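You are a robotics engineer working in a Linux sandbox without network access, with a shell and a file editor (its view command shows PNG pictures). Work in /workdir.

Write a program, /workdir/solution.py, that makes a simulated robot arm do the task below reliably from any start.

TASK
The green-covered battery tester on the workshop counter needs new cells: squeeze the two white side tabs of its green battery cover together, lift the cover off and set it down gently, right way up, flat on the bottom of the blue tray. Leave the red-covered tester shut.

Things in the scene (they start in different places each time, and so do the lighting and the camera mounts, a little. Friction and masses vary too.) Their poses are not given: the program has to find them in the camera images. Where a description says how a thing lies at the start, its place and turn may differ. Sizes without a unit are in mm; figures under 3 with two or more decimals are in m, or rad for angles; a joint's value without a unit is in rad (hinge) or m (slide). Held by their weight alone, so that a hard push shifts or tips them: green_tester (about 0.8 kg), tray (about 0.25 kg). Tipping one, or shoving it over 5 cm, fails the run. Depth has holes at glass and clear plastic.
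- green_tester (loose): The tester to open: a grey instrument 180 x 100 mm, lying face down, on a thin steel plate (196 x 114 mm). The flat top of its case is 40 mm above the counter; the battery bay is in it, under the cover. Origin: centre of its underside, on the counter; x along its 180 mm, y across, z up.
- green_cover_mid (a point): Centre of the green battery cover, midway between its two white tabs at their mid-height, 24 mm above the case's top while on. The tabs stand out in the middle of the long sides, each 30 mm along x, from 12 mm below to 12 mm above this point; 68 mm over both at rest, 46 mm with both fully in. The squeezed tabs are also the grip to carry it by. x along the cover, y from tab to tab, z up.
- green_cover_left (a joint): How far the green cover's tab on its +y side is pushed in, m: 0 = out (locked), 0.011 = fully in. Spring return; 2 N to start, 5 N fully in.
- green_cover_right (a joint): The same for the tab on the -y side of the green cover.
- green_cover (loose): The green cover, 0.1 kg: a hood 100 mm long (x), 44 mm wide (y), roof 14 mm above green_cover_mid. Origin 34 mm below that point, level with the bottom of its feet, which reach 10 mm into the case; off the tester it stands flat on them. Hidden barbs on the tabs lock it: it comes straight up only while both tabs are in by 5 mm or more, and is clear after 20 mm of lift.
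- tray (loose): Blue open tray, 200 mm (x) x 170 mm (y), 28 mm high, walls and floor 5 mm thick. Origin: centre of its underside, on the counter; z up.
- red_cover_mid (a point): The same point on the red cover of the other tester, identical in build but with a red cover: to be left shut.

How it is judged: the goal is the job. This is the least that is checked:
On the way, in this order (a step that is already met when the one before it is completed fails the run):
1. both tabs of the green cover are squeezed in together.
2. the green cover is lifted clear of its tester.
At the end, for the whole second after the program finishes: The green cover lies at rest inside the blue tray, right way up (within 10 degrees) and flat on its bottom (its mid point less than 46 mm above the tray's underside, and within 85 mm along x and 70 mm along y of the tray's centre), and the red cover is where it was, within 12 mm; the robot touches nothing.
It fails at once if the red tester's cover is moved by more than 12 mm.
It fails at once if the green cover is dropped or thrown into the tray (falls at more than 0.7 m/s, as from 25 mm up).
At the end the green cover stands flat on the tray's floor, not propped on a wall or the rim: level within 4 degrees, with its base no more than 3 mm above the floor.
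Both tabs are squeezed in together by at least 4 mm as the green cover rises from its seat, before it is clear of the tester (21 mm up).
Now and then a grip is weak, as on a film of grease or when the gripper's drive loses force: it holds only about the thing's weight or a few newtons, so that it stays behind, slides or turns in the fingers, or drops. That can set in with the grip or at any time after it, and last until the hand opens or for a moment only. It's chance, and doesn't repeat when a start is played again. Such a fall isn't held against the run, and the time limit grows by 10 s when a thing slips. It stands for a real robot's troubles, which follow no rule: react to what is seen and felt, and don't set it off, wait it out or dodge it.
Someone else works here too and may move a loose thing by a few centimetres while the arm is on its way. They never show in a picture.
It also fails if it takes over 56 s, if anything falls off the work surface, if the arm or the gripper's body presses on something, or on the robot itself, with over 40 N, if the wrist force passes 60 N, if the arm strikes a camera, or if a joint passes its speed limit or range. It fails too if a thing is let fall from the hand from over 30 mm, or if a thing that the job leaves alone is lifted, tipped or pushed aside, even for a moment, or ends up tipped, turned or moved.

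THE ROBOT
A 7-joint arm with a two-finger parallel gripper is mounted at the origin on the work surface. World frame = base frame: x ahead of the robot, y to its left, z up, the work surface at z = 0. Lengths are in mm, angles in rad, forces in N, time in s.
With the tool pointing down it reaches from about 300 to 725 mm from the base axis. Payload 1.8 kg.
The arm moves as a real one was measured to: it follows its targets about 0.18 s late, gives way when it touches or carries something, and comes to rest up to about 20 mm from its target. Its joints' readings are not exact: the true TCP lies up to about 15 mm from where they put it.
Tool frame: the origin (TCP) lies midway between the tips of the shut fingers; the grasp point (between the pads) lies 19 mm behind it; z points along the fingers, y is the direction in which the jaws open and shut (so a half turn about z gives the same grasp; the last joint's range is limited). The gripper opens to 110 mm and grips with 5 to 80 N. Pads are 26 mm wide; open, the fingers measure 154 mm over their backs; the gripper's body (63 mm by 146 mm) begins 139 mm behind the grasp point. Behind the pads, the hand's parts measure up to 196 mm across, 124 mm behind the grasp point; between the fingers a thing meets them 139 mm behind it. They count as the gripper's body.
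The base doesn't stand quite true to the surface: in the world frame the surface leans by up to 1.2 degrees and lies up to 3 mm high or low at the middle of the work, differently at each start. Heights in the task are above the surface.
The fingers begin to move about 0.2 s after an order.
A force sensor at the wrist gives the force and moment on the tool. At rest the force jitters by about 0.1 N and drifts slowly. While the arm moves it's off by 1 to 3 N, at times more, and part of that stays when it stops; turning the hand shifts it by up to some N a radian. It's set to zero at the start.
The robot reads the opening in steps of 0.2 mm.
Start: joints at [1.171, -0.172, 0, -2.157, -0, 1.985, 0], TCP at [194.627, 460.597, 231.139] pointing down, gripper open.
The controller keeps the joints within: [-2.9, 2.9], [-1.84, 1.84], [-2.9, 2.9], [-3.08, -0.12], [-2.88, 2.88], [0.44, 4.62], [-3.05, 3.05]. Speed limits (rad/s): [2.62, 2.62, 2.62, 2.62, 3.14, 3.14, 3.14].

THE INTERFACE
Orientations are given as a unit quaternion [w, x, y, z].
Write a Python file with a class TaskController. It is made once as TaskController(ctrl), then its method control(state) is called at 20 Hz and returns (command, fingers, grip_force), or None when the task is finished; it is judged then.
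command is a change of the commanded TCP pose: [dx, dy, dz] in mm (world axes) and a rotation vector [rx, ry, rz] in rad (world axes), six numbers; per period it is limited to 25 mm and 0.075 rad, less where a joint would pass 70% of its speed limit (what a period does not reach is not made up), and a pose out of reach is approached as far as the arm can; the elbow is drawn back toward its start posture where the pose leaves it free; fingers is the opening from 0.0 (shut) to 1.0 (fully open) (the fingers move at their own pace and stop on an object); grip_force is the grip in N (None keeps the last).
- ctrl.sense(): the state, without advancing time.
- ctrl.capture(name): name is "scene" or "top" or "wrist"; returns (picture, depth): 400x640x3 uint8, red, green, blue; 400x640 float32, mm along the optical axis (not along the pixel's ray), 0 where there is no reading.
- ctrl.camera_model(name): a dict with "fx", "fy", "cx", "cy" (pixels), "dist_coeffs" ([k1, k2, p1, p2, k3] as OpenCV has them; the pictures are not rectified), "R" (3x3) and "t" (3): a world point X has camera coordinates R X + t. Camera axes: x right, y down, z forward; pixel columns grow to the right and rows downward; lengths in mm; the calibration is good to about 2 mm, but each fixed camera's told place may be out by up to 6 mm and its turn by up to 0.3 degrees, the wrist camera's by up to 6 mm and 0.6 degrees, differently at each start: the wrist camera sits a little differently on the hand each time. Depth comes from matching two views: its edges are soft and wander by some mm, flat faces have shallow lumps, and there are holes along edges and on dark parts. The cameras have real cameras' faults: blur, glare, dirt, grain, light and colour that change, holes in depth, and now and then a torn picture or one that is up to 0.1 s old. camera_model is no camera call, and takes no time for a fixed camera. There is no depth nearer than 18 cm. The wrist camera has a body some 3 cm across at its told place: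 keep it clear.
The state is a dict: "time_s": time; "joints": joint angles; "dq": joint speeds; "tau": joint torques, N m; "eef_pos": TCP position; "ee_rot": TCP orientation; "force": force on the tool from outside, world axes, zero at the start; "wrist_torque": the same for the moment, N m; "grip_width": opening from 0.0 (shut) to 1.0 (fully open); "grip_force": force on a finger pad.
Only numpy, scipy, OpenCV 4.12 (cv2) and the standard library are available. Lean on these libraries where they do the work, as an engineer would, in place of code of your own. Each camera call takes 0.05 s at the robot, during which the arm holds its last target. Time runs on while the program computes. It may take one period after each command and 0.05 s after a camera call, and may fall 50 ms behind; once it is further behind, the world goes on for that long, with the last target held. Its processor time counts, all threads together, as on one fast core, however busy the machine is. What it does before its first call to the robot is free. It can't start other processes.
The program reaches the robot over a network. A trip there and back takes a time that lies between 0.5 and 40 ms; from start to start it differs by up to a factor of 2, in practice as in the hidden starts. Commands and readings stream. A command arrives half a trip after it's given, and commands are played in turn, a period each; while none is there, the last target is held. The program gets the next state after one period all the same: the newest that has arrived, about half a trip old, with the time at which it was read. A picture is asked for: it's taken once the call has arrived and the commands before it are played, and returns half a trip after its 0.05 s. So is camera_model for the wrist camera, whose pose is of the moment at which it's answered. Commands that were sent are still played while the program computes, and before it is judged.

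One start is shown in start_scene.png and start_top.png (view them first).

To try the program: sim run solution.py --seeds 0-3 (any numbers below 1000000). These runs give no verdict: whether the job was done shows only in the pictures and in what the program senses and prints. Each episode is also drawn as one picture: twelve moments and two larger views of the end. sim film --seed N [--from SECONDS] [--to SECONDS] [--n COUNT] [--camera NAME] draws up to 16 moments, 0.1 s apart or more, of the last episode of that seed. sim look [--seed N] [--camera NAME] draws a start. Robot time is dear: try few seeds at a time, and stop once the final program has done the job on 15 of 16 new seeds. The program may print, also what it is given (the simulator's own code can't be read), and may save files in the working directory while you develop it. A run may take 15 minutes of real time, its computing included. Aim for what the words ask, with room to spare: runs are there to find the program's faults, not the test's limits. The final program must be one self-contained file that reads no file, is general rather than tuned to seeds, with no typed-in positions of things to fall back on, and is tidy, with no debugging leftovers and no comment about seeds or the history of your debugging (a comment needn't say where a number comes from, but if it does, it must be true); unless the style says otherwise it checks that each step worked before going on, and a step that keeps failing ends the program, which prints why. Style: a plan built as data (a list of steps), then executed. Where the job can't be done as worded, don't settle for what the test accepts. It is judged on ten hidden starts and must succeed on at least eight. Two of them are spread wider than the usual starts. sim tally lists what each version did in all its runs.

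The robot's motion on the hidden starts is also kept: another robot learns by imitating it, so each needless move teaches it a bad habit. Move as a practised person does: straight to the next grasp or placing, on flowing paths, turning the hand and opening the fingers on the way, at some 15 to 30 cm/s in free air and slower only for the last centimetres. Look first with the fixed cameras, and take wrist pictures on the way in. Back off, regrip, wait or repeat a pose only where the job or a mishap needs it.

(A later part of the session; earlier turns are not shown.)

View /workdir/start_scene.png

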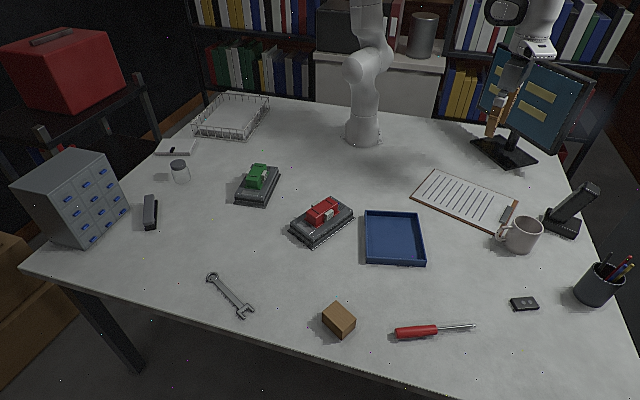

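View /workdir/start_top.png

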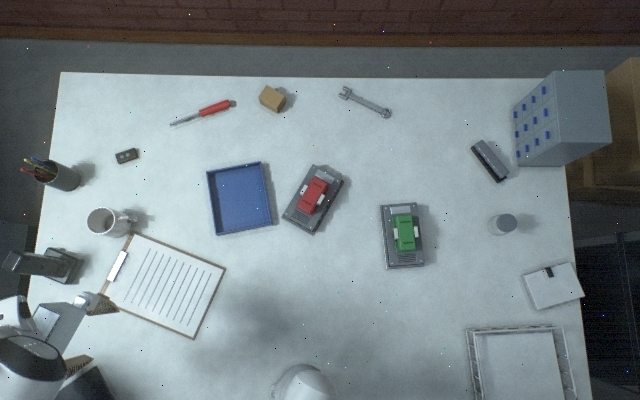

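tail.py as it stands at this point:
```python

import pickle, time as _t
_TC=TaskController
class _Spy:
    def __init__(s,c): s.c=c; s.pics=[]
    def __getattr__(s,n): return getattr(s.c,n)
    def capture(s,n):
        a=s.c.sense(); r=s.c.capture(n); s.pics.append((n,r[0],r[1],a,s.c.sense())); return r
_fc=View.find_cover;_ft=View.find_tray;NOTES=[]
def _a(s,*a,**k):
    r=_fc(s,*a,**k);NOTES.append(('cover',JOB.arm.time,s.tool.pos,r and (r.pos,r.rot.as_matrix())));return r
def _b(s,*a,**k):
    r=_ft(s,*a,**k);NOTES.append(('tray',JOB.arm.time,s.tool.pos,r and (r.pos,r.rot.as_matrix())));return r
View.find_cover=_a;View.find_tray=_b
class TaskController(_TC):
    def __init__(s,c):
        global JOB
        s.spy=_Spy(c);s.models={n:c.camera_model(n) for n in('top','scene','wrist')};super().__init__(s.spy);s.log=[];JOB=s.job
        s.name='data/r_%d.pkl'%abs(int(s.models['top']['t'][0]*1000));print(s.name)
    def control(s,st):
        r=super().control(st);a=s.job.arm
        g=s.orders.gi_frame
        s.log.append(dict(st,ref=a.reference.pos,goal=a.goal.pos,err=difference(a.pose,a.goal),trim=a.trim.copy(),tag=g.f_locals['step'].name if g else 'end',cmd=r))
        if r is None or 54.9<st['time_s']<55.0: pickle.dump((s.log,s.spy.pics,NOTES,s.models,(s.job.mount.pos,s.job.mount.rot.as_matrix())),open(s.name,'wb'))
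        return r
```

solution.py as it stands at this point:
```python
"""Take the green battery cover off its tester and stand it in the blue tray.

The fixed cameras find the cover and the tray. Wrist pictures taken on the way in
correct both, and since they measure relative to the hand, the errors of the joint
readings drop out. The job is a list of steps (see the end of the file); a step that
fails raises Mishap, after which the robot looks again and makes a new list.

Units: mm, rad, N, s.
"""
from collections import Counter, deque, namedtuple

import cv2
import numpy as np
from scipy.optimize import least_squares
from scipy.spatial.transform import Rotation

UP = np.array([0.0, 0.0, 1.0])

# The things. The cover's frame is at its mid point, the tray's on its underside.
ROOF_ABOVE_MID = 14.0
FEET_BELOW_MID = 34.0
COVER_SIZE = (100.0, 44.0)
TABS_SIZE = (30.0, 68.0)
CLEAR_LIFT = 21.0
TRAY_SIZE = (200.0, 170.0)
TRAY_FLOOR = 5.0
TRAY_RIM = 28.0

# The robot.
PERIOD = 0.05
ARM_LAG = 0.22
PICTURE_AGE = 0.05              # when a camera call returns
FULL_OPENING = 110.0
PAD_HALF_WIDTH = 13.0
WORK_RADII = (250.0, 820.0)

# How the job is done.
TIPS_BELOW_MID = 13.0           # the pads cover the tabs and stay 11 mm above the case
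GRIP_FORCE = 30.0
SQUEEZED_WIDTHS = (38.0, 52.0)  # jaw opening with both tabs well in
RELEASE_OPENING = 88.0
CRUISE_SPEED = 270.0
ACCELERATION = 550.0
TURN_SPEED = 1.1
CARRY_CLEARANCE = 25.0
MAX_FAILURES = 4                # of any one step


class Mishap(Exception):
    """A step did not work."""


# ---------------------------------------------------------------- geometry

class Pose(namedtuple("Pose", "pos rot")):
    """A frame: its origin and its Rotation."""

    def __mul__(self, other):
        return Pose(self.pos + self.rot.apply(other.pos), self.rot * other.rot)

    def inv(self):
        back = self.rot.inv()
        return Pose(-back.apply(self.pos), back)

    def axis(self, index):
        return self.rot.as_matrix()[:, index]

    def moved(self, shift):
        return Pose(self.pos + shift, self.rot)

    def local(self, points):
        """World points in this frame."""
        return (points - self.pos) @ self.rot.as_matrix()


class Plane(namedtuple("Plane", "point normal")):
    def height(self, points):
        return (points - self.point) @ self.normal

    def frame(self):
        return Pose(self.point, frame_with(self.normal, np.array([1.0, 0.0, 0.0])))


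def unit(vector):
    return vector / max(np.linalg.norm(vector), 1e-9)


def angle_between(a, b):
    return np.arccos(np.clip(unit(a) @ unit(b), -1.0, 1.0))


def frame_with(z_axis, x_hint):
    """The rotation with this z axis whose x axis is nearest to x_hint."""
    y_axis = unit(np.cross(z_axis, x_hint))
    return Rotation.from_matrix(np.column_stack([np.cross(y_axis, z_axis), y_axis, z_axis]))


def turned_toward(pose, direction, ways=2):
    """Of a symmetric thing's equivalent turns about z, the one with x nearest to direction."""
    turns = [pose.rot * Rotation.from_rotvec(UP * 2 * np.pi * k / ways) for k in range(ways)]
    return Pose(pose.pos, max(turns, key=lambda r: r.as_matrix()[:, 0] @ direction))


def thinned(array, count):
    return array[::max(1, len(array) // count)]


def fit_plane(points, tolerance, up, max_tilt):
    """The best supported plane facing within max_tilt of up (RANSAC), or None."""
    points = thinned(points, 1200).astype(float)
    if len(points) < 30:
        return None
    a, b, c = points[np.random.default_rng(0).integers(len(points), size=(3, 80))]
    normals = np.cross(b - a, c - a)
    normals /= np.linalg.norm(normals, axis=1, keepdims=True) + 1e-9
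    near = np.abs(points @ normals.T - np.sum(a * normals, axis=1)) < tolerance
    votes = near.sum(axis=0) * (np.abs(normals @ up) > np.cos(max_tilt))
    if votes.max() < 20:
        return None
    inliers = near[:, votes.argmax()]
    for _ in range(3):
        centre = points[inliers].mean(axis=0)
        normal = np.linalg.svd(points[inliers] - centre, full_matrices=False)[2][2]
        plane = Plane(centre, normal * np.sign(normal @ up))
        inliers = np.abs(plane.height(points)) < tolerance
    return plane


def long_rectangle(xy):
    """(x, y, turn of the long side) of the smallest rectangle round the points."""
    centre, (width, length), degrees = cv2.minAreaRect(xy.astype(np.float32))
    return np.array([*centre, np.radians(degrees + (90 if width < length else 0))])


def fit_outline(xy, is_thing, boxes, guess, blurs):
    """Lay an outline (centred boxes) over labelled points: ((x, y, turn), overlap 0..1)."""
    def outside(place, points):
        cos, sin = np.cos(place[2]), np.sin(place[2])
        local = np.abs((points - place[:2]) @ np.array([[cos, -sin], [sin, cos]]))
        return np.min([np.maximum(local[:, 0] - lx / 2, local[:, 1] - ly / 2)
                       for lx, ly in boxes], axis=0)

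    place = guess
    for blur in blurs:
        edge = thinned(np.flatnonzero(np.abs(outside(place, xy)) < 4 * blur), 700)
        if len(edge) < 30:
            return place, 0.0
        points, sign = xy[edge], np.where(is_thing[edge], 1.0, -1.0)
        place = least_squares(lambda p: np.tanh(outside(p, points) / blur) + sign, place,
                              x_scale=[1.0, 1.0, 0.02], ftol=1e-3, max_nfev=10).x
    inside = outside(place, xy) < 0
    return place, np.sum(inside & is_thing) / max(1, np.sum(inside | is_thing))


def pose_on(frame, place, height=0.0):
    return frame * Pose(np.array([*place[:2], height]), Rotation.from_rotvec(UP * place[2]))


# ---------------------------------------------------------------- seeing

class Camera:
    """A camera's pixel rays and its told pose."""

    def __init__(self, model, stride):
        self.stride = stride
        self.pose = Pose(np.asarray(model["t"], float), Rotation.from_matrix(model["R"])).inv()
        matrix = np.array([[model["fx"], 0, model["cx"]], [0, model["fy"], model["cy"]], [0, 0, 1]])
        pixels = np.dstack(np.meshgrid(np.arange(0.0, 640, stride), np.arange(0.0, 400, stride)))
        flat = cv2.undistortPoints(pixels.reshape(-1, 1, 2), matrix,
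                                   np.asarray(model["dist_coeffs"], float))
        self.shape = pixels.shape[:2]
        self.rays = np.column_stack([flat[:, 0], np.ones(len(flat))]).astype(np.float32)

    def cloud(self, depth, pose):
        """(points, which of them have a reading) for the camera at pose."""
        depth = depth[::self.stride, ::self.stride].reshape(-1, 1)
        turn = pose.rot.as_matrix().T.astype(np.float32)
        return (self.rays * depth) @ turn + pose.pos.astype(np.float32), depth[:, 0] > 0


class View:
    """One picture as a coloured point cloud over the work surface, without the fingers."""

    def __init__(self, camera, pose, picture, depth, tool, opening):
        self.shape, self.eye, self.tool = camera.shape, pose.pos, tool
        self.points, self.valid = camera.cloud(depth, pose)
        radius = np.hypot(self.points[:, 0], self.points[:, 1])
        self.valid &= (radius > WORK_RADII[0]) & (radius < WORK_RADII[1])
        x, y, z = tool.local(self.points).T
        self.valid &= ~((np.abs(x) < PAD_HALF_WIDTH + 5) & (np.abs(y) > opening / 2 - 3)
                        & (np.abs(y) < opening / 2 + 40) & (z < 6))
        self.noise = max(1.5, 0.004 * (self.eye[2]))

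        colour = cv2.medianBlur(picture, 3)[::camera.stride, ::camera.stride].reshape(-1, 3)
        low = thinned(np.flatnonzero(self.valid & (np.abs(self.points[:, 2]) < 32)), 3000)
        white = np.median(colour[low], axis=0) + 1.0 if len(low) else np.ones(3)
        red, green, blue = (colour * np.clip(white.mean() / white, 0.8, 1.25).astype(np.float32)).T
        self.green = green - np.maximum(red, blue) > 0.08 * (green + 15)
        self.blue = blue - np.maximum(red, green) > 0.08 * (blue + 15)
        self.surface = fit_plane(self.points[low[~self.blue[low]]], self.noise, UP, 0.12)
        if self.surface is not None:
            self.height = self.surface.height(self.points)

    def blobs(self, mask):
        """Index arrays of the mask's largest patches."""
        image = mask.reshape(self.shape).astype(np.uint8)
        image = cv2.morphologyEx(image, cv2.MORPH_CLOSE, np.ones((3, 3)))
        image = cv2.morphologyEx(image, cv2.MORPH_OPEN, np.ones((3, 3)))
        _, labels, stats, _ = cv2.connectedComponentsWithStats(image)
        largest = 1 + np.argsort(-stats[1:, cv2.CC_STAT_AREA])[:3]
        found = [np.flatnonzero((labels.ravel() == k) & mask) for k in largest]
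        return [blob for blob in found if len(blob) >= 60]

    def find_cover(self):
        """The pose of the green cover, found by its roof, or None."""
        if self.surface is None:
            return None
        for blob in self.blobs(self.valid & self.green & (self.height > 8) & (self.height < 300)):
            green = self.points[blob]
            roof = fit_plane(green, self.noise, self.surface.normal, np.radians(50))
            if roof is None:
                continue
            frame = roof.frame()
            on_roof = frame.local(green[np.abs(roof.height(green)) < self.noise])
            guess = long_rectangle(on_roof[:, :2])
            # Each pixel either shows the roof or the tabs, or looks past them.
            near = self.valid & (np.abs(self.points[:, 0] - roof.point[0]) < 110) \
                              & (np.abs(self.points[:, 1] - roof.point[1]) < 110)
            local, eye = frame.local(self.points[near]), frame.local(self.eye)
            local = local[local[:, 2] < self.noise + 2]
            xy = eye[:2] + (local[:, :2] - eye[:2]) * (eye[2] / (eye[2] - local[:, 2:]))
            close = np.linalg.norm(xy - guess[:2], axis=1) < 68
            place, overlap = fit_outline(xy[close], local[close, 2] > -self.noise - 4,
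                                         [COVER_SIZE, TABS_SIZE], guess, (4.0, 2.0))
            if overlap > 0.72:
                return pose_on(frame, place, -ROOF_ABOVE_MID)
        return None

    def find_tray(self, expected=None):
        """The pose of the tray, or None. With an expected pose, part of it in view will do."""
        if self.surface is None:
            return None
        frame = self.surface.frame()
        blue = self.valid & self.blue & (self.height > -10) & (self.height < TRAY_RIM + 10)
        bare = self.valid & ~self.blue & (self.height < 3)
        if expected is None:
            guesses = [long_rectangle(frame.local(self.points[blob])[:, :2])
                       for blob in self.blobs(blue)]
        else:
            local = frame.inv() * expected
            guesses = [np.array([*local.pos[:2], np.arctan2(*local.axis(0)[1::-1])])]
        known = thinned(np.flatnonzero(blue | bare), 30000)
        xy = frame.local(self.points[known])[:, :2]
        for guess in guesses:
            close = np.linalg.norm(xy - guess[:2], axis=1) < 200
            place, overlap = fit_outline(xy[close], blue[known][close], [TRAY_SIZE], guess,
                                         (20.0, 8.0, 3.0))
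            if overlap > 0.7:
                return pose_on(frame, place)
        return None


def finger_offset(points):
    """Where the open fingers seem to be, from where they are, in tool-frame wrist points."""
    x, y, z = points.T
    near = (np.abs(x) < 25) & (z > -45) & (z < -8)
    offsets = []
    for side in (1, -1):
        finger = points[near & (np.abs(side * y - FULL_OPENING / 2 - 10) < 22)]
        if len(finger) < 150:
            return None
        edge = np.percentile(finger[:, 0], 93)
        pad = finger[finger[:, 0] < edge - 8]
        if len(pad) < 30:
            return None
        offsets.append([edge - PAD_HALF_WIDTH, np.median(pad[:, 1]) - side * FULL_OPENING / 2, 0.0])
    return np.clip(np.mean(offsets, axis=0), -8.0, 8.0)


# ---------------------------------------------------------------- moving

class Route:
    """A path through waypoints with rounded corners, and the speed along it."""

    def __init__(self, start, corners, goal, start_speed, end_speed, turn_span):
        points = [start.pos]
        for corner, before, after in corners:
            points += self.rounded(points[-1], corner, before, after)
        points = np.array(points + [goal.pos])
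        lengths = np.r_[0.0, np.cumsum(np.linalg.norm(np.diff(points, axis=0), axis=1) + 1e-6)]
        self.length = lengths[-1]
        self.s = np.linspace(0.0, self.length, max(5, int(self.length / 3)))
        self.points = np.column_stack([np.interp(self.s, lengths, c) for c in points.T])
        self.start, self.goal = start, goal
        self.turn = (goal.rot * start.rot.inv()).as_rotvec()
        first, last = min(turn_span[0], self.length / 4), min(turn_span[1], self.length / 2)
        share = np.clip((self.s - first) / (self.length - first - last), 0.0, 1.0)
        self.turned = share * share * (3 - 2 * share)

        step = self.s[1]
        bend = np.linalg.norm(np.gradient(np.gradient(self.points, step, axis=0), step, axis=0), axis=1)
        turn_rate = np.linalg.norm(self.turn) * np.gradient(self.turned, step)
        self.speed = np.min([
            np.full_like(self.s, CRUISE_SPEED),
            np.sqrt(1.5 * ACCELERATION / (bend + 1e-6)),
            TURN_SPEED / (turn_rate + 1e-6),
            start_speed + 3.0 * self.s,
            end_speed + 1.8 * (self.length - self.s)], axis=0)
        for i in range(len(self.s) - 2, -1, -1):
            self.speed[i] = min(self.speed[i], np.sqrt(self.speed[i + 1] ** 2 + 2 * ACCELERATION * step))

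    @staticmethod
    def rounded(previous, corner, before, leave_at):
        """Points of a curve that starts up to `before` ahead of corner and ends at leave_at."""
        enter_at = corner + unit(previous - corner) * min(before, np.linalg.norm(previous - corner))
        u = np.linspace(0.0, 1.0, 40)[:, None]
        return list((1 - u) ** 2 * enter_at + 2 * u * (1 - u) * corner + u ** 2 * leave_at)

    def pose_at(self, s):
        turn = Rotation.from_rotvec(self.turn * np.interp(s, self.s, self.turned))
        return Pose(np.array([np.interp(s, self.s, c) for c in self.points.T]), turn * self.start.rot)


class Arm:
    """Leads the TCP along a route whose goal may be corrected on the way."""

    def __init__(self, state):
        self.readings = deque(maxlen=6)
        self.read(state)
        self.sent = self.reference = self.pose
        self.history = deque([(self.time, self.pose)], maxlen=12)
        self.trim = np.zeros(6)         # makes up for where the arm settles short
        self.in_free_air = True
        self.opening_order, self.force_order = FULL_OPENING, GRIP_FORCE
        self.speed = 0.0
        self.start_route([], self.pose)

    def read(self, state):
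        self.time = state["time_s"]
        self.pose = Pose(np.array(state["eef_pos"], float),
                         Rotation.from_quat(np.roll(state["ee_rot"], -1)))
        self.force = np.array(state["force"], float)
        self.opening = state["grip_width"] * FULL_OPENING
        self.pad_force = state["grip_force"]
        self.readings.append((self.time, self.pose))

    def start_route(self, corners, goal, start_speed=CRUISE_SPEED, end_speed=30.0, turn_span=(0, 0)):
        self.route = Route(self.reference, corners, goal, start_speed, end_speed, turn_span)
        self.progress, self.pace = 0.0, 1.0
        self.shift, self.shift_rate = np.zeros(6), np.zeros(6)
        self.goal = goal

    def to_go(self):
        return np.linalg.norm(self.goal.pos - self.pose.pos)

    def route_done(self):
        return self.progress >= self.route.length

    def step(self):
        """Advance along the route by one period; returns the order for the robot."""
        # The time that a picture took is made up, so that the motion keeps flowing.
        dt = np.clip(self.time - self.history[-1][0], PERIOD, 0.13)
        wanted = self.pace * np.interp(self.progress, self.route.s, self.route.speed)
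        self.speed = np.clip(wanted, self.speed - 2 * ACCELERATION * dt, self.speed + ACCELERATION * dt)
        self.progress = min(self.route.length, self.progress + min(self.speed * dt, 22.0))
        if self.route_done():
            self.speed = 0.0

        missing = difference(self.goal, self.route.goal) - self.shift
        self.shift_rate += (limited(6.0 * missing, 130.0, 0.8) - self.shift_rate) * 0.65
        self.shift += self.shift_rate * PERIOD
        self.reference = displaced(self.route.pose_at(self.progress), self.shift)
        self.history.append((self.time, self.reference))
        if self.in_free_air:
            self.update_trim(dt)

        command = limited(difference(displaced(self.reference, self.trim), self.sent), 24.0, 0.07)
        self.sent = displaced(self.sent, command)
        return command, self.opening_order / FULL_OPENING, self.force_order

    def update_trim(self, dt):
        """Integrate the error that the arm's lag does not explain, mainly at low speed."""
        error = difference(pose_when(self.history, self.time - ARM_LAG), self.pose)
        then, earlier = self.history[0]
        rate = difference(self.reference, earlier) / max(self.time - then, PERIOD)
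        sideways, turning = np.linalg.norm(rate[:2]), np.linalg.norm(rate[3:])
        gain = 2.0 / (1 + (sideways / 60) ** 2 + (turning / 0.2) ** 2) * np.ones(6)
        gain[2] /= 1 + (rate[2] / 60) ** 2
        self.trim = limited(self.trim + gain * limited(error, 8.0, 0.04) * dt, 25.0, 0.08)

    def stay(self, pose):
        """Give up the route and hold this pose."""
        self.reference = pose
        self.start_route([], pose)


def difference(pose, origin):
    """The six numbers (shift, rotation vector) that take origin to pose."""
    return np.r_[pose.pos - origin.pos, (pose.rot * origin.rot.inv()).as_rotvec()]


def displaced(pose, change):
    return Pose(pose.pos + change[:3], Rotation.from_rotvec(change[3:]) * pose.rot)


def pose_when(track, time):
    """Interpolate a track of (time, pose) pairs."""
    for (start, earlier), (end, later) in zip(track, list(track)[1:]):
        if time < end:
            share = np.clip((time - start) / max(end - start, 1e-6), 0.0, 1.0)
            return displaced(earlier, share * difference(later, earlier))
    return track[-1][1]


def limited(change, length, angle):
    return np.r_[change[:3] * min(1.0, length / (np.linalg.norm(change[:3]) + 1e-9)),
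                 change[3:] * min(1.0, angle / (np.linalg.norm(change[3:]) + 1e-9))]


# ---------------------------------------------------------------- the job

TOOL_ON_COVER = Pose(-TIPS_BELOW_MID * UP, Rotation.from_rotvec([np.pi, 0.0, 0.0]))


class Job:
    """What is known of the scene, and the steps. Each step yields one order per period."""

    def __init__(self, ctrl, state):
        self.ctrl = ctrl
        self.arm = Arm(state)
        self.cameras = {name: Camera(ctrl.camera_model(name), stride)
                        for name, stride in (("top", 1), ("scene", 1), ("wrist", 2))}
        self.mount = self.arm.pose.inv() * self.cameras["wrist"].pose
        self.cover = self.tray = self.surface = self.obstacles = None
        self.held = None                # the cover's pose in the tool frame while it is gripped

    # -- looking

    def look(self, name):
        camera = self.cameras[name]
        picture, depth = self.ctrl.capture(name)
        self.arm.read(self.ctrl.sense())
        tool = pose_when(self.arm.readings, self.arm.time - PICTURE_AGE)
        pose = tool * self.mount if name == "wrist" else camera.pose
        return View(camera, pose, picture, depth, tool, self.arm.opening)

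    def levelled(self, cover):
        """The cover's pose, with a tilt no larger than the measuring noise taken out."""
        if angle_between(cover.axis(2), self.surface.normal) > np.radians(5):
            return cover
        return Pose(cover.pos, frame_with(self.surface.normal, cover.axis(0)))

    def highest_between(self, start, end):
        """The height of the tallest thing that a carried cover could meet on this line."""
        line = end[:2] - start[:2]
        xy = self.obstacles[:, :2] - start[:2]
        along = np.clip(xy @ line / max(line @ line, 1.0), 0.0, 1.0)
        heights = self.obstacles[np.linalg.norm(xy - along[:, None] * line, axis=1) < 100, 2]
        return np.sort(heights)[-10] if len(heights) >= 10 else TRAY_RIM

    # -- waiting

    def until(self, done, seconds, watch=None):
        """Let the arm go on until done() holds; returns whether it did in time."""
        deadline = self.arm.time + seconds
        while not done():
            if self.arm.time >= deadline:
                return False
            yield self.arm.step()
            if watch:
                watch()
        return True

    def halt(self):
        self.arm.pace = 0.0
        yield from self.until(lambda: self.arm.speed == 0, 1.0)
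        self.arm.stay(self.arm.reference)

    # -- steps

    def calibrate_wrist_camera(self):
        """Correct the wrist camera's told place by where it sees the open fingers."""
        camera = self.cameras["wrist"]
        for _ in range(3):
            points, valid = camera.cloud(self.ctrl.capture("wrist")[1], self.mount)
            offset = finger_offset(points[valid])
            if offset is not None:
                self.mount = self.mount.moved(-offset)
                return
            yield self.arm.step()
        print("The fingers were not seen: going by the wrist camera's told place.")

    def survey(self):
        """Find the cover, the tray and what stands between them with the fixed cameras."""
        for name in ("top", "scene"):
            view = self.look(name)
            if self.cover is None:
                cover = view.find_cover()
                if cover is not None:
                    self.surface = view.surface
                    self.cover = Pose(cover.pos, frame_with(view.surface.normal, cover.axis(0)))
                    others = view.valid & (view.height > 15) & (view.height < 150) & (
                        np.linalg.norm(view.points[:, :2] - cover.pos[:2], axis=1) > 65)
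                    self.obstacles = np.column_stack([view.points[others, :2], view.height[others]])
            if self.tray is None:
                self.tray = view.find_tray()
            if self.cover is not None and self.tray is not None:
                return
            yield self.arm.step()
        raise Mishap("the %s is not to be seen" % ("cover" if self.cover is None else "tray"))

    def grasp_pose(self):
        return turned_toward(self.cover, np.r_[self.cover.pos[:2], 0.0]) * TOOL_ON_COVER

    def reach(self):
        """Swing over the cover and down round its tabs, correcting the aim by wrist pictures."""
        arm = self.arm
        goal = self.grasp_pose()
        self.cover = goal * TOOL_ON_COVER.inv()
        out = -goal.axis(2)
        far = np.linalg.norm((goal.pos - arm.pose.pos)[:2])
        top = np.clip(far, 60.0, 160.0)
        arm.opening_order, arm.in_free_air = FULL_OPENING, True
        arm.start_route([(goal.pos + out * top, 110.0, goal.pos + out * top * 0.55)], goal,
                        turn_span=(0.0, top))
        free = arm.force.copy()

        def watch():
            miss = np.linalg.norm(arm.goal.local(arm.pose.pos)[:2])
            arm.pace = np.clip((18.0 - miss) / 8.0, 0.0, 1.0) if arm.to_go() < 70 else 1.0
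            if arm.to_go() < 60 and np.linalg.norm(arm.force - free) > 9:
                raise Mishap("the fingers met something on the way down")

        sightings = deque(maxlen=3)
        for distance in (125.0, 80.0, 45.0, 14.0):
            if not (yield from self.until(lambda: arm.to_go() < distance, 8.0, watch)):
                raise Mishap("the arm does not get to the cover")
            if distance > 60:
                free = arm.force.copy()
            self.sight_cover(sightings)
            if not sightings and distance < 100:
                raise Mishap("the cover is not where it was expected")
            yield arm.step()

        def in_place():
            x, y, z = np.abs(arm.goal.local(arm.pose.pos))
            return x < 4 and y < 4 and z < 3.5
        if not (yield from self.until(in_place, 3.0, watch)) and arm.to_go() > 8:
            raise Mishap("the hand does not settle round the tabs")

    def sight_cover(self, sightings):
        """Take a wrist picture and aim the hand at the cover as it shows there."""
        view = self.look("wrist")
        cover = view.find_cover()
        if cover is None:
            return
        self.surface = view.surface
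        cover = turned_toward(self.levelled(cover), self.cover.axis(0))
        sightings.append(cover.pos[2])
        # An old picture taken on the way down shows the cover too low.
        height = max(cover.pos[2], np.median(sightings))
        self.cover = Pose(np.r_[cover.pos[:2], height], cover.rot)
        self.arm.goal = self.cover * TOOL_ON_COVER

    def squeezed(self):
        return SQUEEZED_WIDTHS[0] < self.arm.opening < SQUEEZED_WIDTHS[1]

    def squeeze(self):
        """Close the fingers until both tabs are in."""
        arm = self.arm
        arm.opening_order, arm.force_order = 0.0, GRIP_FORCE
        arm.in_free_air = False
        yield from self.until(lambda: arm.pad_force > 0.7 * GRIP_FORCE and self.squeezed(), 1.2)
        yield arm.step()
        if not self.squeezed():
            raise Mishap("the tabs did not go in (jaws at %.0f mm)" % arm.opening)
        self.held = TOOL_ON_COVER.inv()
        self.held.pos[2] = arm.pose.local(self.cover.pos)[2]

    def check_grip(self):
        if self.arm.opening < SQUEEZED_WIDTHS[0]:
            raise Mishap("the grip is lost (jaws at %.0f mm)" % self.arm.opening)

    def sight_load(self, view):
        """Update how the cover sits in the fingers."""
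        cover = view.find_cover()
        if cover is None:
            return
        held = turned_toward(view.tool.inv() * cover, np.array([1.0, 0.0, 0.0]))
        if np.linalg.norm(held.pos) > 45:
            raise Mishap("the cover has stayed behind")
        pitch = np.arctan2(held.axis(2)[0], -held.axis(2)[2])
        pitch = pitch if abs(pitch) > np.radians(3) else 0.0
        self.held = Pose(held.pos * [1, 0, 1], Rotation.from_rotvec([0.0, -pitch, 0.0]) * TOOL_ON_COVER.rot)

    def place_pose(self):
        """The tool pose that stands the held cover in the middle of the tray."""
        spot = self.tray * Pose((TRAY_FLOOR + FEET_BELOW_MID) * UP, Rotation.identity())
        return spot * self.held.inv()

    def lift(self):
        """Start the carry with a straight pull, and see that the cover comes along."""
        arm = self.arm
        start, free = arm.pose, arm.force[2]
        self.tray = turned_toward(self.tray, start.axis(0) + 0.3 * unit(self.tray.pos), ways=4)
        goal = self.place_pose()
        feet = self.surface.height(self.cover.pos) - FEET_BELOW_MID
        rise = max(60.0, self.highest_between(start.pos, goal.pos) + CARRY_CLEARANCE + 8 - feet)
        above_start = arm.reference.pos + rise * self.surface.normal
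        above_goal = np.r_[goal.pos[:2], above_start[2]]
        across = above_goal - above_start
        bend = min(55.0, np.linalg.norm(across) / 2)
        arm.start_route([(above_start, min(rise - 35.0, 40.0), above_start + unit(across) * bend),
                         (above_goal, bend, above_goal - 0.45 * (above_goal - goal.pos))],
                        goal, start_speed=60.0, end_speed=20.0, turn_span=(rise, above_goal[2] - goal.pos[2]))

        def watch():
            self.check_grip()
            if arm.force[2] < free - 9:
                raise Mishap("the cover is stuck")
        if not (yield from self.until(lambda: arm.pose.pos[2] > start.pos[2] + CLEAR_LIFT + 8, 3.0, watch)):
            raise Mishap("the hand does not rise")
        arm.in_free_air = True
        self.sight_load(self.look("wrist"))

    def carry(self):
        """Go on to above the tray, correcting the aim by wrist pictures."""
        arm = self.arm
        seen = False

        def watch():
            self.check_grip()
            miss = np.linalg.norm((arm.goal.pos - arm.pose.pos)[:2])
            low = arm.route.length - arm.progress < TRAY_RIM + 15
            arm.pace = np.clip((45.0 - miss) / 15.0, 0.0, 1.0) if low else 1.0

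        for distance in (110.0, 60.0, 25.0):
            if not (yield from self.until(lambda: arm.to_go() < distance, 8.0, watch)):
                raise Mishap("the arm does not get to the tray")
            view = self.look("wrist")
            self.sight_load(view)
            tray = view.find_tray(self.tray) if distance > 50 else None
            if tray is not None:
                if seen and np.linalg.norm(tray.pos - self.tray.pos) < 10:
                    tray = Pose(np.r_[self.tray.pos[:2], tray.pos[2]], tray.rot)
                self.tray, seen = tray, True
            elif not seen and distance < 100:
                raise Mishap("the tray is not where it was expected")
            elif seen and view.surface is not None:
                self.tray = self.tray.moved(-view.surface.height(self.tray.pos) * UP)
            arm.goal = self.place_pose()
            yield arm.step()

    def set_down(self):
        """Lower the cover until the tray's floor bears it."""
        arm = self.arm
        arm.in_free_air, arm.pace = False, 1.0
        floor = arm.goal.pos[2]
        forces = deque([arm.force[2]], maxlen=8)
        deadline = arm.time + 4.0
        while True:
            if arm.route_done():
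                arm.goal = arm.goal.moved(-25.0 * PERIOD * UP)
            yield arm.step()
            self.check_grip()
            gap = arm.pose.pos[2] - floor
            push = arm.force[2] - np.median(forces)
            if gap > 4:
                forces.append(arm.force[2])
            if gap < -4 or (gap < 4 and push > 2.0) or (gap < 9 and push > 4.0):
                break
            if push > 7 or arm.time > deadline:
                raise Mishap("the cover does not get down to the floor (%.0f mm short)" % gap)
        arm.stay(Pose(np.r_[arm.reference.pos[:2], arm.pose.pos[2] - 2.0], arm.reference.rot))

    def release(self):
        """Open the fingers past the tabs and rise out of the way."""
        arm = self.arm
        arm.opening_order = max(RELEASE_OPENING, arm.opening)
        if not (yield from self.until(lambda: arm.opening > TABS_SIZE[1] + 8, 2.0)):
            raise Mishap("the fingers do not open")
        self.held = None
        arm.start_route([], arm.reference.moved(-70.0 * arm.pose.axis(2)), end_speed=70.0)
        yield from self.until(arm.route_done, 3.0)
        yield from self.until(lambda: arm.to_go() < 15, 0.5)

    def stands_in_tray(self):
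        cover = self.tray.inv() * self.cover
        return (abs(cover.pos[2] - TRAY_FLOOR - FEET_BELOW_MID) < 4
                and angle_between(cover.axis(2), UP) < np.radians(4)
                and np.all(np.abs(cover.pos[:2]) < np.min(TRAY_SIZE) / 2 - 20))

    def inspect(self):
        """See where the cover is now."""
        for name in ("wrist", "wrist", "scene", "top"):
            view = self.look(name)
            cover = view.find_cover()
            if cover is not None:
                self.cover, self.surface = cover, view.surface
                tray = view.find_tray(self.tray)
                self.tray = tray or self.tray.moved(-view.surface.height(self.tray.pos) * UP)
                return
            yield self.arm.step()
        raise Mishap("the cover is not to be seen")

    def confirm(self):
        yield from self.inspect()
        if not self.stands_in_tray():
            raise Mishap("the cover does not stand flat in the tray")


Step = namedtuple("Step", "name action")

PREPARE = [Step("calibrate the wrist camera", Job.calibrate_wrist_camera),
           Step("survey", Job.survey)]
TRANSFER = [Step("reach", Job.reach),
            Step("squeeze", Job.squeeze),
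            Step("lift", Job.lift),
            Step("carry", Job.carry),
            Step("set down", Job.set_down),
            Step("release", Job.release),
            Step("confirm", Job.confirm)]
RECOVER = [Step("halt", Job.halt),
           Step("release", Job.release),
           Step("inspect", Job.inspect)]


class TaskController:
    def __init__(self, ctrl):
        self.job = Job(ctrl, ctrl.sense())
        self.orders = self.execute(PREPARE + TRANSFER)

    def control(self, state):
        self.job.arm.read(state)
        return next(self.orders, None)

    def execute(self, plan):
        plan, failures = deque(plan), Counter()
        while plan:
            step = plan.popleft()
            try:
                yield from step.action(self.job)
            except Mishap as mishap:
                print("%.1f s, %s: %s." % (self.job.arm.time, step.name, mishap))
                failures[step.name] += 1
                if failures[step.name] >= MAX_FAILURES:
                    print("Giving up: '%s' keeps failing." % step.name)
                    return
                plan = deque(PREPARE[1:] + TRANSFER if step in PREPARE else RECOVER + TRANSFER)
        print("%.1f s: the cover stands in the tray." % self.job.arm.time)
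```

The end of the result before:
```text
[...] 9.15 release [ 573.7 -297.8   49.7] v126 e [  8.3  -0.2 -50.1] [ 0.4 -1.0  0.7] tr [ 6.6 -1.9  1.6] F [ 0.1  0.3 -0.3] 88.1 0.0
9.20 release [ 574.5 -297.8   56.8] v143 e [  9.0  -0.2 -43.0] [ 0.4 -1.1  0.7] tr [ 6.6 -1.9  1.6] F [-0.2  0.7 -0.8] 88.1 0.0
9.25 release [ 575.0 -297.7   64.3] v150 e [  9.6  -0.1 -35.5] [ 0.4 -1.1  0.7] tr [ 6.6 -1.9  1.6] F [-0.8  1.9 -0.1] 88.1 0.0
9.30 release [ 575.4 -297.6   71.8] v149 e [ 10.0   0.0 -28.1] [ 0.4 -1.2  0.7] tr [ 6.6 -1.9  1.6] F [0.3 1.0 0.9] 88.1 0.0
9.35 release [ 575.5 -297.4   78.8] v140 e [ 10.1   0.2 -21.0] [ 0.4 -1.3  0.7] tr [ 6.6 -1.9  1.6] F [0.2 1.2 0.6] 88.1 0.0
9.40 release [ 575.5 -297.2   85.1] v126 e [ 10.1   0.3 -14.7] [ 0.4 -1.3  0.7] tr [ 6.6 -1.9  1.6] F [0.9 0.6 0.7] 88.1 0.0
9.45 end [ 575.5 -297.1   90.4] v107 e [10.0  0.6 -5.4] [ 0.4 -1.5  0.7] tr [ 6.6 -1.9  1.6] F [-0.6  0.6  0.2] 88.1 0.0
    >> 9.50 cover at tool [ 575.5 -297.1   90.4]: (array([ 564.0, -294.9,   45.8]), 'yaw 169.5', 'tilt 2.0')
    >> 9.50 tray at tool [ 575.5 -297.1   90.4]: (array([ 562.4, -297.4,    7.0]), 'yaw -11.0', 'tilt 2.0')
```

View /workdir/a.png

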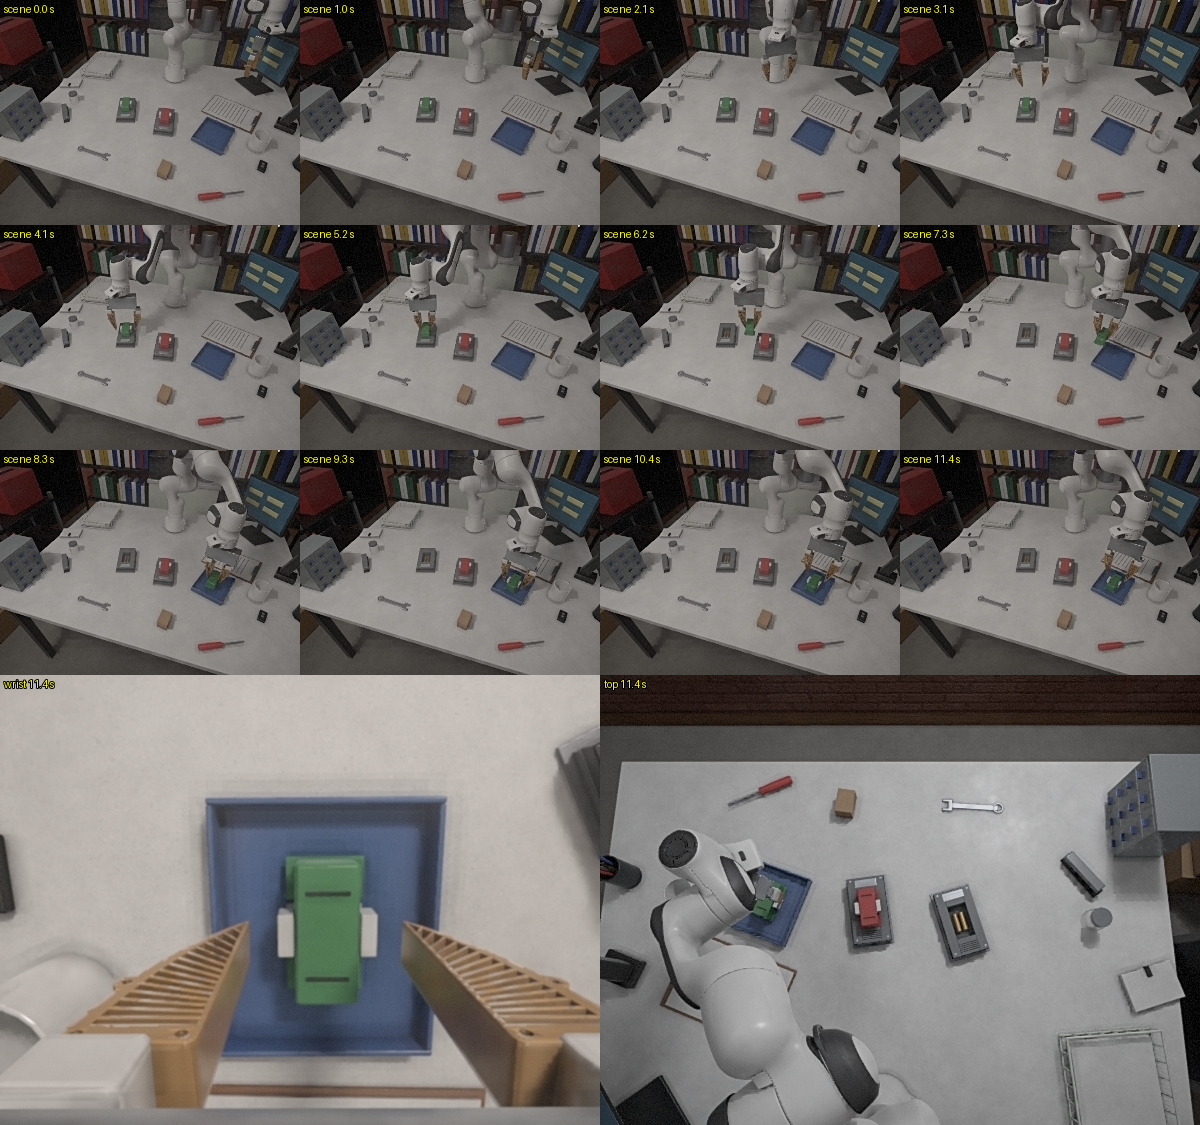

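```bash
cd /workdir; python3 - <<'E'
s=open('solution.py').read()
i=s.index('TOOL_ON_COVER = Pose')
s=s[:i]+'''TOOL_ON_COVER = Pose(-TIPS_BELOW_MID * UP, Rotation.from_rotvec([np.pi, 0.0, 0.0]))


class Job:
    """What is known of the scene, and the steps. A step yields one order per period."""

    def __init__(self, ctrl):
        self.ctrl = ctrl
        self.arm = Arm(ctrl.sense())
        self.cameras = {name: Camera(ctrl.camera_model(name), stride)
                        for name, stride in (("top", 1), ("scene", 1), ("wrist", 2))}
        self.mount = self.arm.pose.inv() * self.cameras["wrist"].pose
        self.cover = self.tray = self.surface = self.obstacles = None
        self.held = None                # the cover's pose in the tool frame while it is gripped
        self.free_force = None          # the wrist's force reading with nothing touched

    # -- looking

    def look(self, name):
        camera = self.cameras[name]
        picture, depth = self.ctrl.capture(name)
        self.arm.read(self.ctrl.sense())
        tool = pose_when(self.arm.readings, self.arm.time - PICTURE_AGE)
        pose = tool * self.mount if name == "wrist" else camera.pose
        return View(camera, pose, picture, depth, tool, self.arm.opening)

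    def calibrate_wrist_camera(self):
        """Correct the wrist camera's told place by where it sees the open fingers."""
        for _ in range(3):
            points, valid = self.cameras["wrist"].cloud(self.ctrl.capture("wrist")[1], self.mount)
            offset = finger_offset(points[valid])
            if offset is not None:
                self.mount = self.mount.moved(-offset)
                return
            yield self.arm.step()
        print("The fingers were not seen: going by the wrist camera's told place.")

    def survey(self):
        """Find the cover, the tray and what stands between them with the fixed cameras."""
        for name in ("top", "scene"):
            view = self.look(name)
            cover = view.find_cover() if self.cover is None else None
            if cover is not None:
                self.surface = view.surface
                self.cover = Pose(cover.pos, frame_with(view.surface.normal, cover.axis(0)))
                others = view.valid & (view.height > 15) & (view.height < 150)
                others &= np.linalg.norm(view.points[:, :2] - cover.pos[:2], axis=1) > 65
                self.obstacles = np.column_stack([view.points[others, :2], view.height[others]])
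            self.tray = self.tray or view.find_tray()
            if self.cover and self.tray:
                return
            yield self.arm.step()
        raise Mishap("the %s is not to be seen" % ("tray" if self.cover else "cover"))

    def highest_between(self, start, end):
        """The height of the tallest thing that a carried cover could meet on this line."""
        line = end[:2] - start[:2]
        xy = self.obstacles[:, :2] - start[:2]
        along = np.clip(xy @ line / max(line @ line, 1.0), 0.0, 1.0)
        heights = self.obstacles[np.linalg.norm(xy - along[:, None] * line, axis=1) < 100, 2]
        return np.sort(heights)[-10] if len(heights) >= 10 else TRAY_RIM

    def until(self, done, seconds, watch=None):
        """Let the arm go on until done() holds; returns whether it did in time."""
        deadline = self.arm.time + seconds
        while not done():
            if self.arm.time >= deadline:
                return False
            yield self.arm.step()
            if watch:
                watch()
        return True

    # -- taking the cover

    def reach(self):
        """Swing over the cover and down round its tabs, correcting the aim by wrist pictures."""
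        arm = self.arm
        self.cover = turned_toward(self.cover, self.cover.pos * [1, 1, 0])
        goal = self.cover * TOOL_ON_COVER
        arm.opening_order, arm.in_free_air = FULL_OPENING, True
        offset = goal.local(arm.pose.pos)
        top = np.clip(-offset[2], 75.0, 160.0)
        above = goal.pos - top * goal.axis(2)
        corners = [Corner(above, 110.0, above + 0.45 * top * goal.axis(2))]
        arm.start_route(corners if np.hypot(*offset[:2]) > 15 else [], goal, turn_span=(0.0, top))
        self.free_force = arm.force

        def watch():
            near = arm.to_go() < 70
            miss = np.hypot(*arm.goal.local(arm.pose.pos)[:2])
            arm.pace = np.clip((18.0 - miss) / 8.0, 0.0, 1.0) if near else 1.0
            if not near:
                self.free_force = 0.7 * self.free_force + 0.3 * arm.force
            elif np.linalg.norm(arm.force - self.free_force) > 9:
                raise Mishap("the fingers met something on the way down")

        heights = deque(maxlen=3)
        for distance in (125.0, 80.0, 45.0, 14.0):
            if heights and arm.to_go() < distance / 2:
                continue
            if not (yield from self.until(lambda: arm.to_go() < distance, 8.0, watch)):
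                raise Mishap("the arm does not get to the cover")
            self.sight_cover(heights)
            if not heights and distance < 50:
                raise Mishap("the cover is not where it was expected")
            yield arm.step()

        def in_place():
            return np.all(np.abs(arm.goal.local(arm.pose.pos)) < [4.0, 4.0, 3.5])
        if not (yield from self.until(in_place, 3.0, watch)) and arm.to_go() > 8:
            raise Mishap("the hand does not settle round the tabs")

    def sight_cover(self, heights):
        """Take a wrist picture and aim the hand at the cover as it shows there."""
        view = self.look("wrist")
        cover = view.find_cover()
        if cover is None:
            return
        self.surface = view.surface
        if angle_between(cover.axis(2), view.surface.normal) < np.radians(4):
            cover = Pose(cover.pos, frame_with(view.surface.normal, cover.axis(0)))
        self.cover = steadied(turned_toward(cover, self.cover.axis(0)), heights)
        self.arm.goal = self.cover * TOOL_ON_COVER

    def squeeze(self):
        """Close the fingers until both tabs are in."""
        arm = self.arm

        def squeezed():
            return SQUEEZED_WIDTHS[0] < arm.opening < SQUEEZED_WIDTHS[1]
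        arm.opening_order, arm.force_order, arm.in_free_air = 0.0, GRIP_FORCE, False
        yield from self.until(lambda: squeezed() and arm.pad_force > 0.7 * GRIP_FORCE, 1.0)
        yield arm.step()
        if not squeezed():
            raise Mishap("the tabs did not go in (jaws at %.0f mm)" % arm.opening)
        self.held = Pose(arm.pose.local(self.cover.pos) * [1, 0, 1], TOOL_ON_COVER.rot.inv())

    # -- carrying it

    def check_grip(self):
        if self.arm.opening < SQUEEZED_WIDTHS[0]:
            self.held = None
            raise Mishap("the cover has slipped out of the fingers")

    def sight_load(self, view):
        """Update how the cover sits in the fingers, and grip harder if it has slid."""
        cover = view.find_cover()
        if cover is None:
            return
        held = turned_toward(view.tool.inv() * cover, np.array([1.0, 0.0, 0.0]))
        if np.linalg.norm(held.pos) > 45:
            self.held = None
            raise Mishap("the cover has stayed behind")
        pitch = np.arctan2(held.axis(2)[0], -held.axis(2)[2])
        pitch = pitch if abs(pitch) > np.radians(3) else 0.0
        if pitch or abs(held.pos[2] - self.held.pos[2]) > 5:
            self.arm.force_order = 2 * GRIP_FORCE
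        self.held = Pose(held.pos * [1, 0, 1],
                         Rotation.from_rotvec([0.0, -pitch, 0.0]) * TOOL_ON_COVER.rot.inv())

    def place_pose(self):
        """The tool pose that stands the held cover in the middle of the tray."""
        spot = self.tray.moved((TRAY_FLOOR + FEET_BELOW_MID) * self.tray.axis(2))
        return spot * self.held.inv()

    def lift(self):
        """Set out for the tray with a straight pull, and see that the cover comes along."""
        arm = self.arm
        start, cover = arm.pose, arm.pose * self.held
        self.tray = turned_toward(self.tray, cover.axis(0) + 0.3 * unit(self.tray.pos), ways=4)
        goal = self.place_pose()
        feet = self.surface.height(cover.pos) - FEET_BELOW_MID
        rise = max(60.0, self.highest_between(start.pos, goal.pos) + CARRY_CLEARANCE - feet)
        above_start = arm.reference.pos + rise * self.surface.normal
        above_goal = np.r_[goal.pos[:2], above_start[2]]
        across = above_goal - above_start
        bend = min(55.0, np.linalg.norm(across) / 2)
        corners = [Corner(above_start, min(rise - 35.0, 40.0), above_start + unit(across) * bend),
                   Corner(above_goal, bend, above_goal + 0.45 * (goal.pos - above_goal))]
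        arm.start_route(corners, goal, start_speed=60.0, end_speed=20.0,
                        turn_span=(rise, above_goal[2] - goal.pos[2]))

        def watch():
            self.check_grip()
            if arm.force[2] < self.free_force[2] - 7:
                raise Stuck("the cover does not come free")

        def clear():
            return arm.pose.pos[2] > start.pos[2] + CLEAR_LIFT + 8
        try:
            if not (yield from self.until(clear, 3.0, watch)):
                raise Stuck("the hand does not rise")
        except Stuck:
            arm.stay(start)
            yield from self.until(lambda: arm.to_go() < 4, 1.0)
            self.held = None
            raise
        arm.in_free_air = True
        self.sight_load(self.look("wrist"))

    def carry(self):
        """Go on into the tray, correcting the aim by wrist pictures."""
        arm = self.arm

        def watch():
            self.check_grip()
            miss = np.hypot(*(arm.goal.pos - arm.pose.pos)[:2])
            low = arm.route.length - arm.progress < TRAY_RIM + 15
            arm.pace = np.clip((45.0 - miss) / 15.0, 0.0, 1.0) if low else 1.0

        heights = deque(maxlen=3)
        for distance in (115.0, 65.0, 25.0):
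            if not (yield from self.until(lambda: arm.to_go() < distance, 8.0, watch)):
                raise Mishap("the arm does not get to the tray")
            view = self.look("wrist")
            self.sight_load(view)
            tray = view.find_tray(self.tray)
            if tray is not None:
                if heights and np.linalg.norm(tray.pos - self.tray.pos) < 12:
                    tray = Pose(np.r_[self.tray.pos[:2], tray.pos[2]], tray.rot)
                self.tray = steadied(tray, heights)
            elif not heights and distance < 100:
                raise Mishap("the tray is not where it was expected")
            arm.goal = self.place_pose()
            yield arm.step()

    def set_down(self):
        """Lower the cover until the tray's floor bears it."""
        arm = self.arm
        arm.in_free_air, arm.pace = False, 1.0
        floor = arm.goal.pos[2]
        forces = deque([arm.force[2]], maxlen=8)
        deadline = arm.time + 4.0
        while True:
            if arm.route_done():
                arm.goal = arm.goal.moved(-25.0 * PERIOD * UP)
            yield arm.step()
            self.check_grip()
            gap = arm.pose.pos[2] - floor
            push = arm.force[2] - np.median(forces)
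            if gap > 4:
                forces.append(arm.force[2])
            if gap < -4 or (gap < 3 and push > 2.0) or (gap < 9 and push > 4.5):
                break
            if push > 8 or arm.time > deadline:
                raise Mishap("the cover does not get down to the floor (%.0f mm short)" % gap)
        arm.stay(Pose(np.r_[arm.reference.pos[:2], arm.pose.pos[2] - 2.0], arm.reference.rot))

    def let_go(self):
        """Open the fingers past the tabs."""
        arm = self.arm
        arm.opening_order = max(RELEASE_OPENING, arm.opening_order)
        if not (yield from self.until(lambda: arm.opening > TABS_SIZE[1] + 8, 2.0)):
            raise Mishap("the fingers do not open")
        self.held = None

    def rise(self):
        """Draw the hand up to where it is clear of everything and has a view."""
        arm = self.arm
        rise = VIEW_HEIGHT - self.surface.height(arm.reference.pos)
        if rise > 10:
            arm.start_route([], arm.reference.moved(-rise * arm.pose.axis(2)), end_speed=70.0)
            yield from self.until(lambda: arm.route_done() and arm.to_go() < 15, 2.0)

    def inspect(self):
        """See where the cover is now, and return the steps that are left to do."""
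        for name in ("wrist", "wrist", "scene", "top"):
            view = self.look(name)
            cover = view.find_cover()
            if cover is not None:
                self.cover, self.surface = cover, view.surface
                self.tray = view.find_tray(self.tray) or self.tray.moved(
                    -view.surface.height(self.tray.pos) * UP)
                return [] if self.stands_in_tray() else TRANSFER
            yield self.arm.step()
        raise Mishap("the cover is not to be seen")

    def stands_in_tray(self):
        cover = self.tray.inv() * self.cover
        return (abs(cover.pos[2] - TRAY_FLOOR - FEET_BELOW_MID) < 3
                and angle_between(cover.axis(2), UP) < np.radians(3.5)
                and np.all(np.abs(cover.pos[:2]) < np.array(TRAY_SIZE) / 2 - 25))

    def confirm(self):
        if (yield from self.inspect()):
            raise Mishap("the cover does not stand flat in the tray")

    # -- after a mishap

    def halt(self):
        arm = self.arm
        arm.pace = 0.0
        yield from self.until(lambda: arm.speed == 0, 1.0)
        pressing = self.free_force is not None and np.linalg.norm(arm.force - self.free_force) > 6
        arm.stay(arm.pose if pressing else arm.reference)

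    def find_tray_again(self):
        for name in ("scene", "top", "wrist"):
            tray = self.look(name).find_tray()
            if tray is not None:
                self.tray = tray
                return
            yield self.arm.step()
        raise Mishap("the tray is not to be seen")


# ---------------------------------------------------------------- the plan

PREPARE = [Job.calibrate_wrist_camera, Job.survey]
TAKE = [Job.reach, Job.squeeze]
DELIVER = [Job.lift, Job.carry, Job.set_down, Job.let_go, Job.rise, Job.confirm]
TRANSFER = TAKE + DELIVER


def remedy(job, failed):
    """The steps to go on with after this one has failed."""
    if failed is Job.survey:
        return [Job.survey] + TRANSFER
    if failed is Job.squeeze:
        return [Job.let_go, Job.inspect]
    if job.held is not None and failed is not Job.let_go:
        return [Job.halt, Job.find_tray_again] + DELIVER
    return [Job.halt, Job.let_go, Job.rise, Job.inspect]


class TaskController:
    def __init__(self, ctrl):
        self.job = Job(ctrl)
        self.orders = self.execute(PREPARE + TRANSFER)

    def control(self, state):
        self.job.arm.read(state)
        return next(self.orders, None)

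    def execute(self, steps):
        """Run the steps in turn. A step may return further steps, which then come next."""
        plan, failures = deque(steps), Counter()
        while plan:
            step = plan.popleft()
            try:
                further = yield from step(self.job)
                plan.extendleft(reversed(further or []))
            except Mishap as mishap:
                print("%.1f s, %s: %s." % (self.job.arm.time, step.__name__, mishap))
                failures[step] += 1
                if failures[step] >= MAX_FAILURES:
                    print("Giving up: the step '%s' keeps failing." % step.__name__)
                    return
                plan = deque(remedy(self.job, step))
        print("%.1f s: the cover stands in the tray." % self.job.arm.time)
'''
def rep(a,b):
    global s
    assert a in s,a
    s=s.replace(a,b)
rep("CARRY_CLEARANCE = 25.0","CARRY_CLEARANCE = 33.0\nVIEW_HEIGHT = 105.0             # of the fingertips over the surface")
rep('''    """A step did not work."""
''','''    """A step did not work."""


class Stuck(Mishap):
    """The gripped cover will not come up."""
''')
rep('''class Route:''','''# A route turns off up to `radius` before the point, and is straight again at `leave_at`.
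Corner = namedtuple("Corner", "point radius leave_at")


class Route:''')
rep('''        for corner, before, after in corners:
            points += self.rounded(points[-1], corner, before, after)''','''        for corner in corners:
            points += self.rounded(points[-1], corner)''')
rep('''    def rounded(previous, corner, before, leave_at):
        """Points of a curve that starts up to `before` ahead of corner and ends at leave_at."""
        enter_at = corner + unit(previous - corner) * min(before, np.linalg.norm(previous - corner))
''','''    def rounded(previous, corner):
        back = previous - corner.point
        enter_at = corner.point + unit(back) * min(corner.radius, np.linalg.norm(back))
''')
rep("* corner + u ** 2 * leave_at","* corner.point + u ** 2 * corner.leave_at")
rep('''def finger_offset(''','''def steadied(pose, heights):
    """Add a sighting to the last few. An old picture, taken on the way down, shows things too low."""
    heights.append(pose.pos[2])
    return Pose(np.r_[pose.pos[:2], max(pose.pos[2], np.median(heights))], pose.rot)


def finger_offset(''')
open('solution.py','w').write(s)
t=open('tail.py').read().replace("g.f_locals['step'].name","g.f_locals['step'].__name__")
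t=t.replace("        g=s.orders.gi_frame\n","        g=s.orders.gi_frame\n        if r is not None: r=fault(s,st,r,g.f_locals['step'].__name__)\n").replace("or 54.9<st['time_s']<55.0","or (len(s.log)%100==0 and len(s.log)>200) or getattr(s,'dump',0)")
open('tail.py','w').write(t+'\ndef fault(s,st,r,tag): return r\n')
E
cat > f_drop.py <<'E'

def fault(s,st,r,tag):
    a=s.job.arm
    if not hasattr(s,'u'): s.u=np.random.default_rng(int(s.name[7:-4])+SALT).uniform(.1,.9); s.t0=None
    if s.t0 is None and tag=='carry' and (a.progress+30)/a.route.length>s.u: s.t0=st['time_s']; print('FAULT drop at',s.t0,s.u,a.pose.pos)
    if s.t0 and st['time_s']<s.t0+.24: return r[0],.68,r[2]
    return r
SALT=0
E
cat solution.py tail.py f_drop.py > dev_drop.py; sim run dev_drop.py --seeds 16-21 | grep -v drawn
```

```text
seed 16: ran (8.47 s, 0.12 s of it while the program computed)
  peaks (forces smoothed over 0.04 s; joint_speed as a share of its limit): {'wrist_N': 4.36, 'joint_speed': 0.22}; upsets: ['tray was moved 20 mm at 2.5 s']
  printed:
    data/r_94866.pkl
    FAULT drop at 5.3417 0.8440629005600023 [557.79569244 198.90656918 116.6412821 ]
    6.0 s, carry: the cover has slipped out of the fingers.
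    7.2 s: the cover stands in the tray.
seed 17: ran (14.25 s, 0.18 s of it while the program computed)
  peaks (forces smoothed over 0.04 s; joint_speed as a share of its limit): {'wrist_N': 6.0, 'joint_speed': 0.24}
  printed:
    data/r_72806.pkl
    FAULT drop at 5.875 0.6608283963524222 [542.79479605 -59.75544654 147.93043278]
    6.5 s, carry: the cover has slipped out of the fingers.
    12.9 s: the cover stands in the tray.
seed 18: ran (14.9 s, 0.17 s of it while the program computed)
  peaks (forces smoothed over 0.04 s; joint_speed as a share of its limit): {'wrist_N': 4.87, 'joint_speed': 0.37}; upsets: ['tray was moved 35 mm at 10.6 s']
  printed:
    data/r_53856.pkl
    FAULT drop at 5.0417 0.28287041876336955 [637.17669574 278.98042947 148.32004274]
    5.6 s, carry: the cover has slipped out of the fingers.
    13.6 s: the cover stands in the tray.
seed 19: stopped at 27.89 s: the program stopped with an error, or used up its computing time (27.89 s, 0.17 s of it while the program computed)
  peaks (forces smoothed over 0.04 s; joint_speed as a share of its limit): {'wrist_N': 3.41, 'joint_speed': 0.47}
  printed:
    Traceback (most recent call last):
      File "/workdir/dev_drop.py", line 812, in control
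        if r is None or (len(s.log)%100==0 and len(s.log)>200) or getattr(s,'dump',0): pickle.dump((s.log,s.spy.pics,NOTES,s.models,(s.job.mount.pos,s.job.mount.rot.as_matrix())),open(s.name,'wb'))
                                                                                       ~~~~~~~~~~~^^^^^^^^^^^^^^^^^^^^^^^^^^^^^^^^^^^^^^^^^^^^^^^^^^^^^^^^^^^^^^^^^^^^^^^^^^^^^^^^^^^^^^^^^^^^^^^^^^^
    OSError: [Errno 27] File too large
    data/r_68378.pkl
    FAULT drop at 7.15 0.6852358832198935 [554.62579267  16.85628941 134.33487453]
    7.8 s, carry: the cover has slipped out of the fingers.
    14.5 s, confirm: the cover does not stand flat in the tray.
    19.5 s, confirm: the cover does not stand flat in the tray.
    24.4 s, confirm: the cover does not stand flat in the tray.
seed 20: ran (17.19 s, 0.21 s of it while the program computed)
  peaks (forces smoothed over 0.04 s; joint_speed as a share of its limit): {'wrist_N': 7.91, 'joint_speed': 0.66}; upsets: ['tray was moved 26 mm at 5.8 s']
  printed:
    data/r_39805.pkl
    FAULT drop at 4.85 0.36874575803490994 [495.96588842 121.10094623 133.11634908]
    5.5 s, carry: the cover has slipped out of the fingers.
    6.6 s, inspect: the cover is not to be seen.
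    7.0 s, inspect: the cover is not to be seen.
    7.4 s, inspect: the cover is not to be seen.
    15.8 s: the cover stands in the tray.
seed 21: stopped at 22.55 s: the program stopped with an error, or used up its computing time (22.55 s, 0.05 s of it while the program computed)
  peaks (forces smoothed over 0.04 s; joint_speed as a share of its limit): {'wrist_N': 5.29, 'joint_speed': 0.37}
  printed:
    Traceback (most recent call last):
      File "/workdir/dev_drop.py", line 812, in control
        if r is None or (len(s.log)%100==0 and len(s.log)>200) or getattr(s,'dump',0): pickle.dump((s.log,s.spy.pics,NOTES,s.models,(s.job.mount.pos,s.job.mount.rot.as_matrix())),open(s.name,'wb'))
                                                                                       ~~~~~~~~~~~^^^^^^^^^^^^^^^^^^^^^^^^^^^^^^^^^^^^^^^^^^^^^^^^^^^^^^^^^^^^^^^^^^^^^^^^^^^^^^^^^^^^^^^^^^^^^^^^^^^
    OSError: [Errno 27] File too large
    data/r_82157.pkl
    FAULT drop at 5.5167 0.6300256102326988 [ 536.66692991 -162.96488737  121.39142351]
    6.1 s, carry: the cover has slipped out of the fingers.
    13.0 s, confirm: the cover does not stand flat in the tray.
    17.9 s, confirm: the cover does not stand flat in the tray.
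    18.6 s, reach: the cover is not where it was expected.
6 run
```

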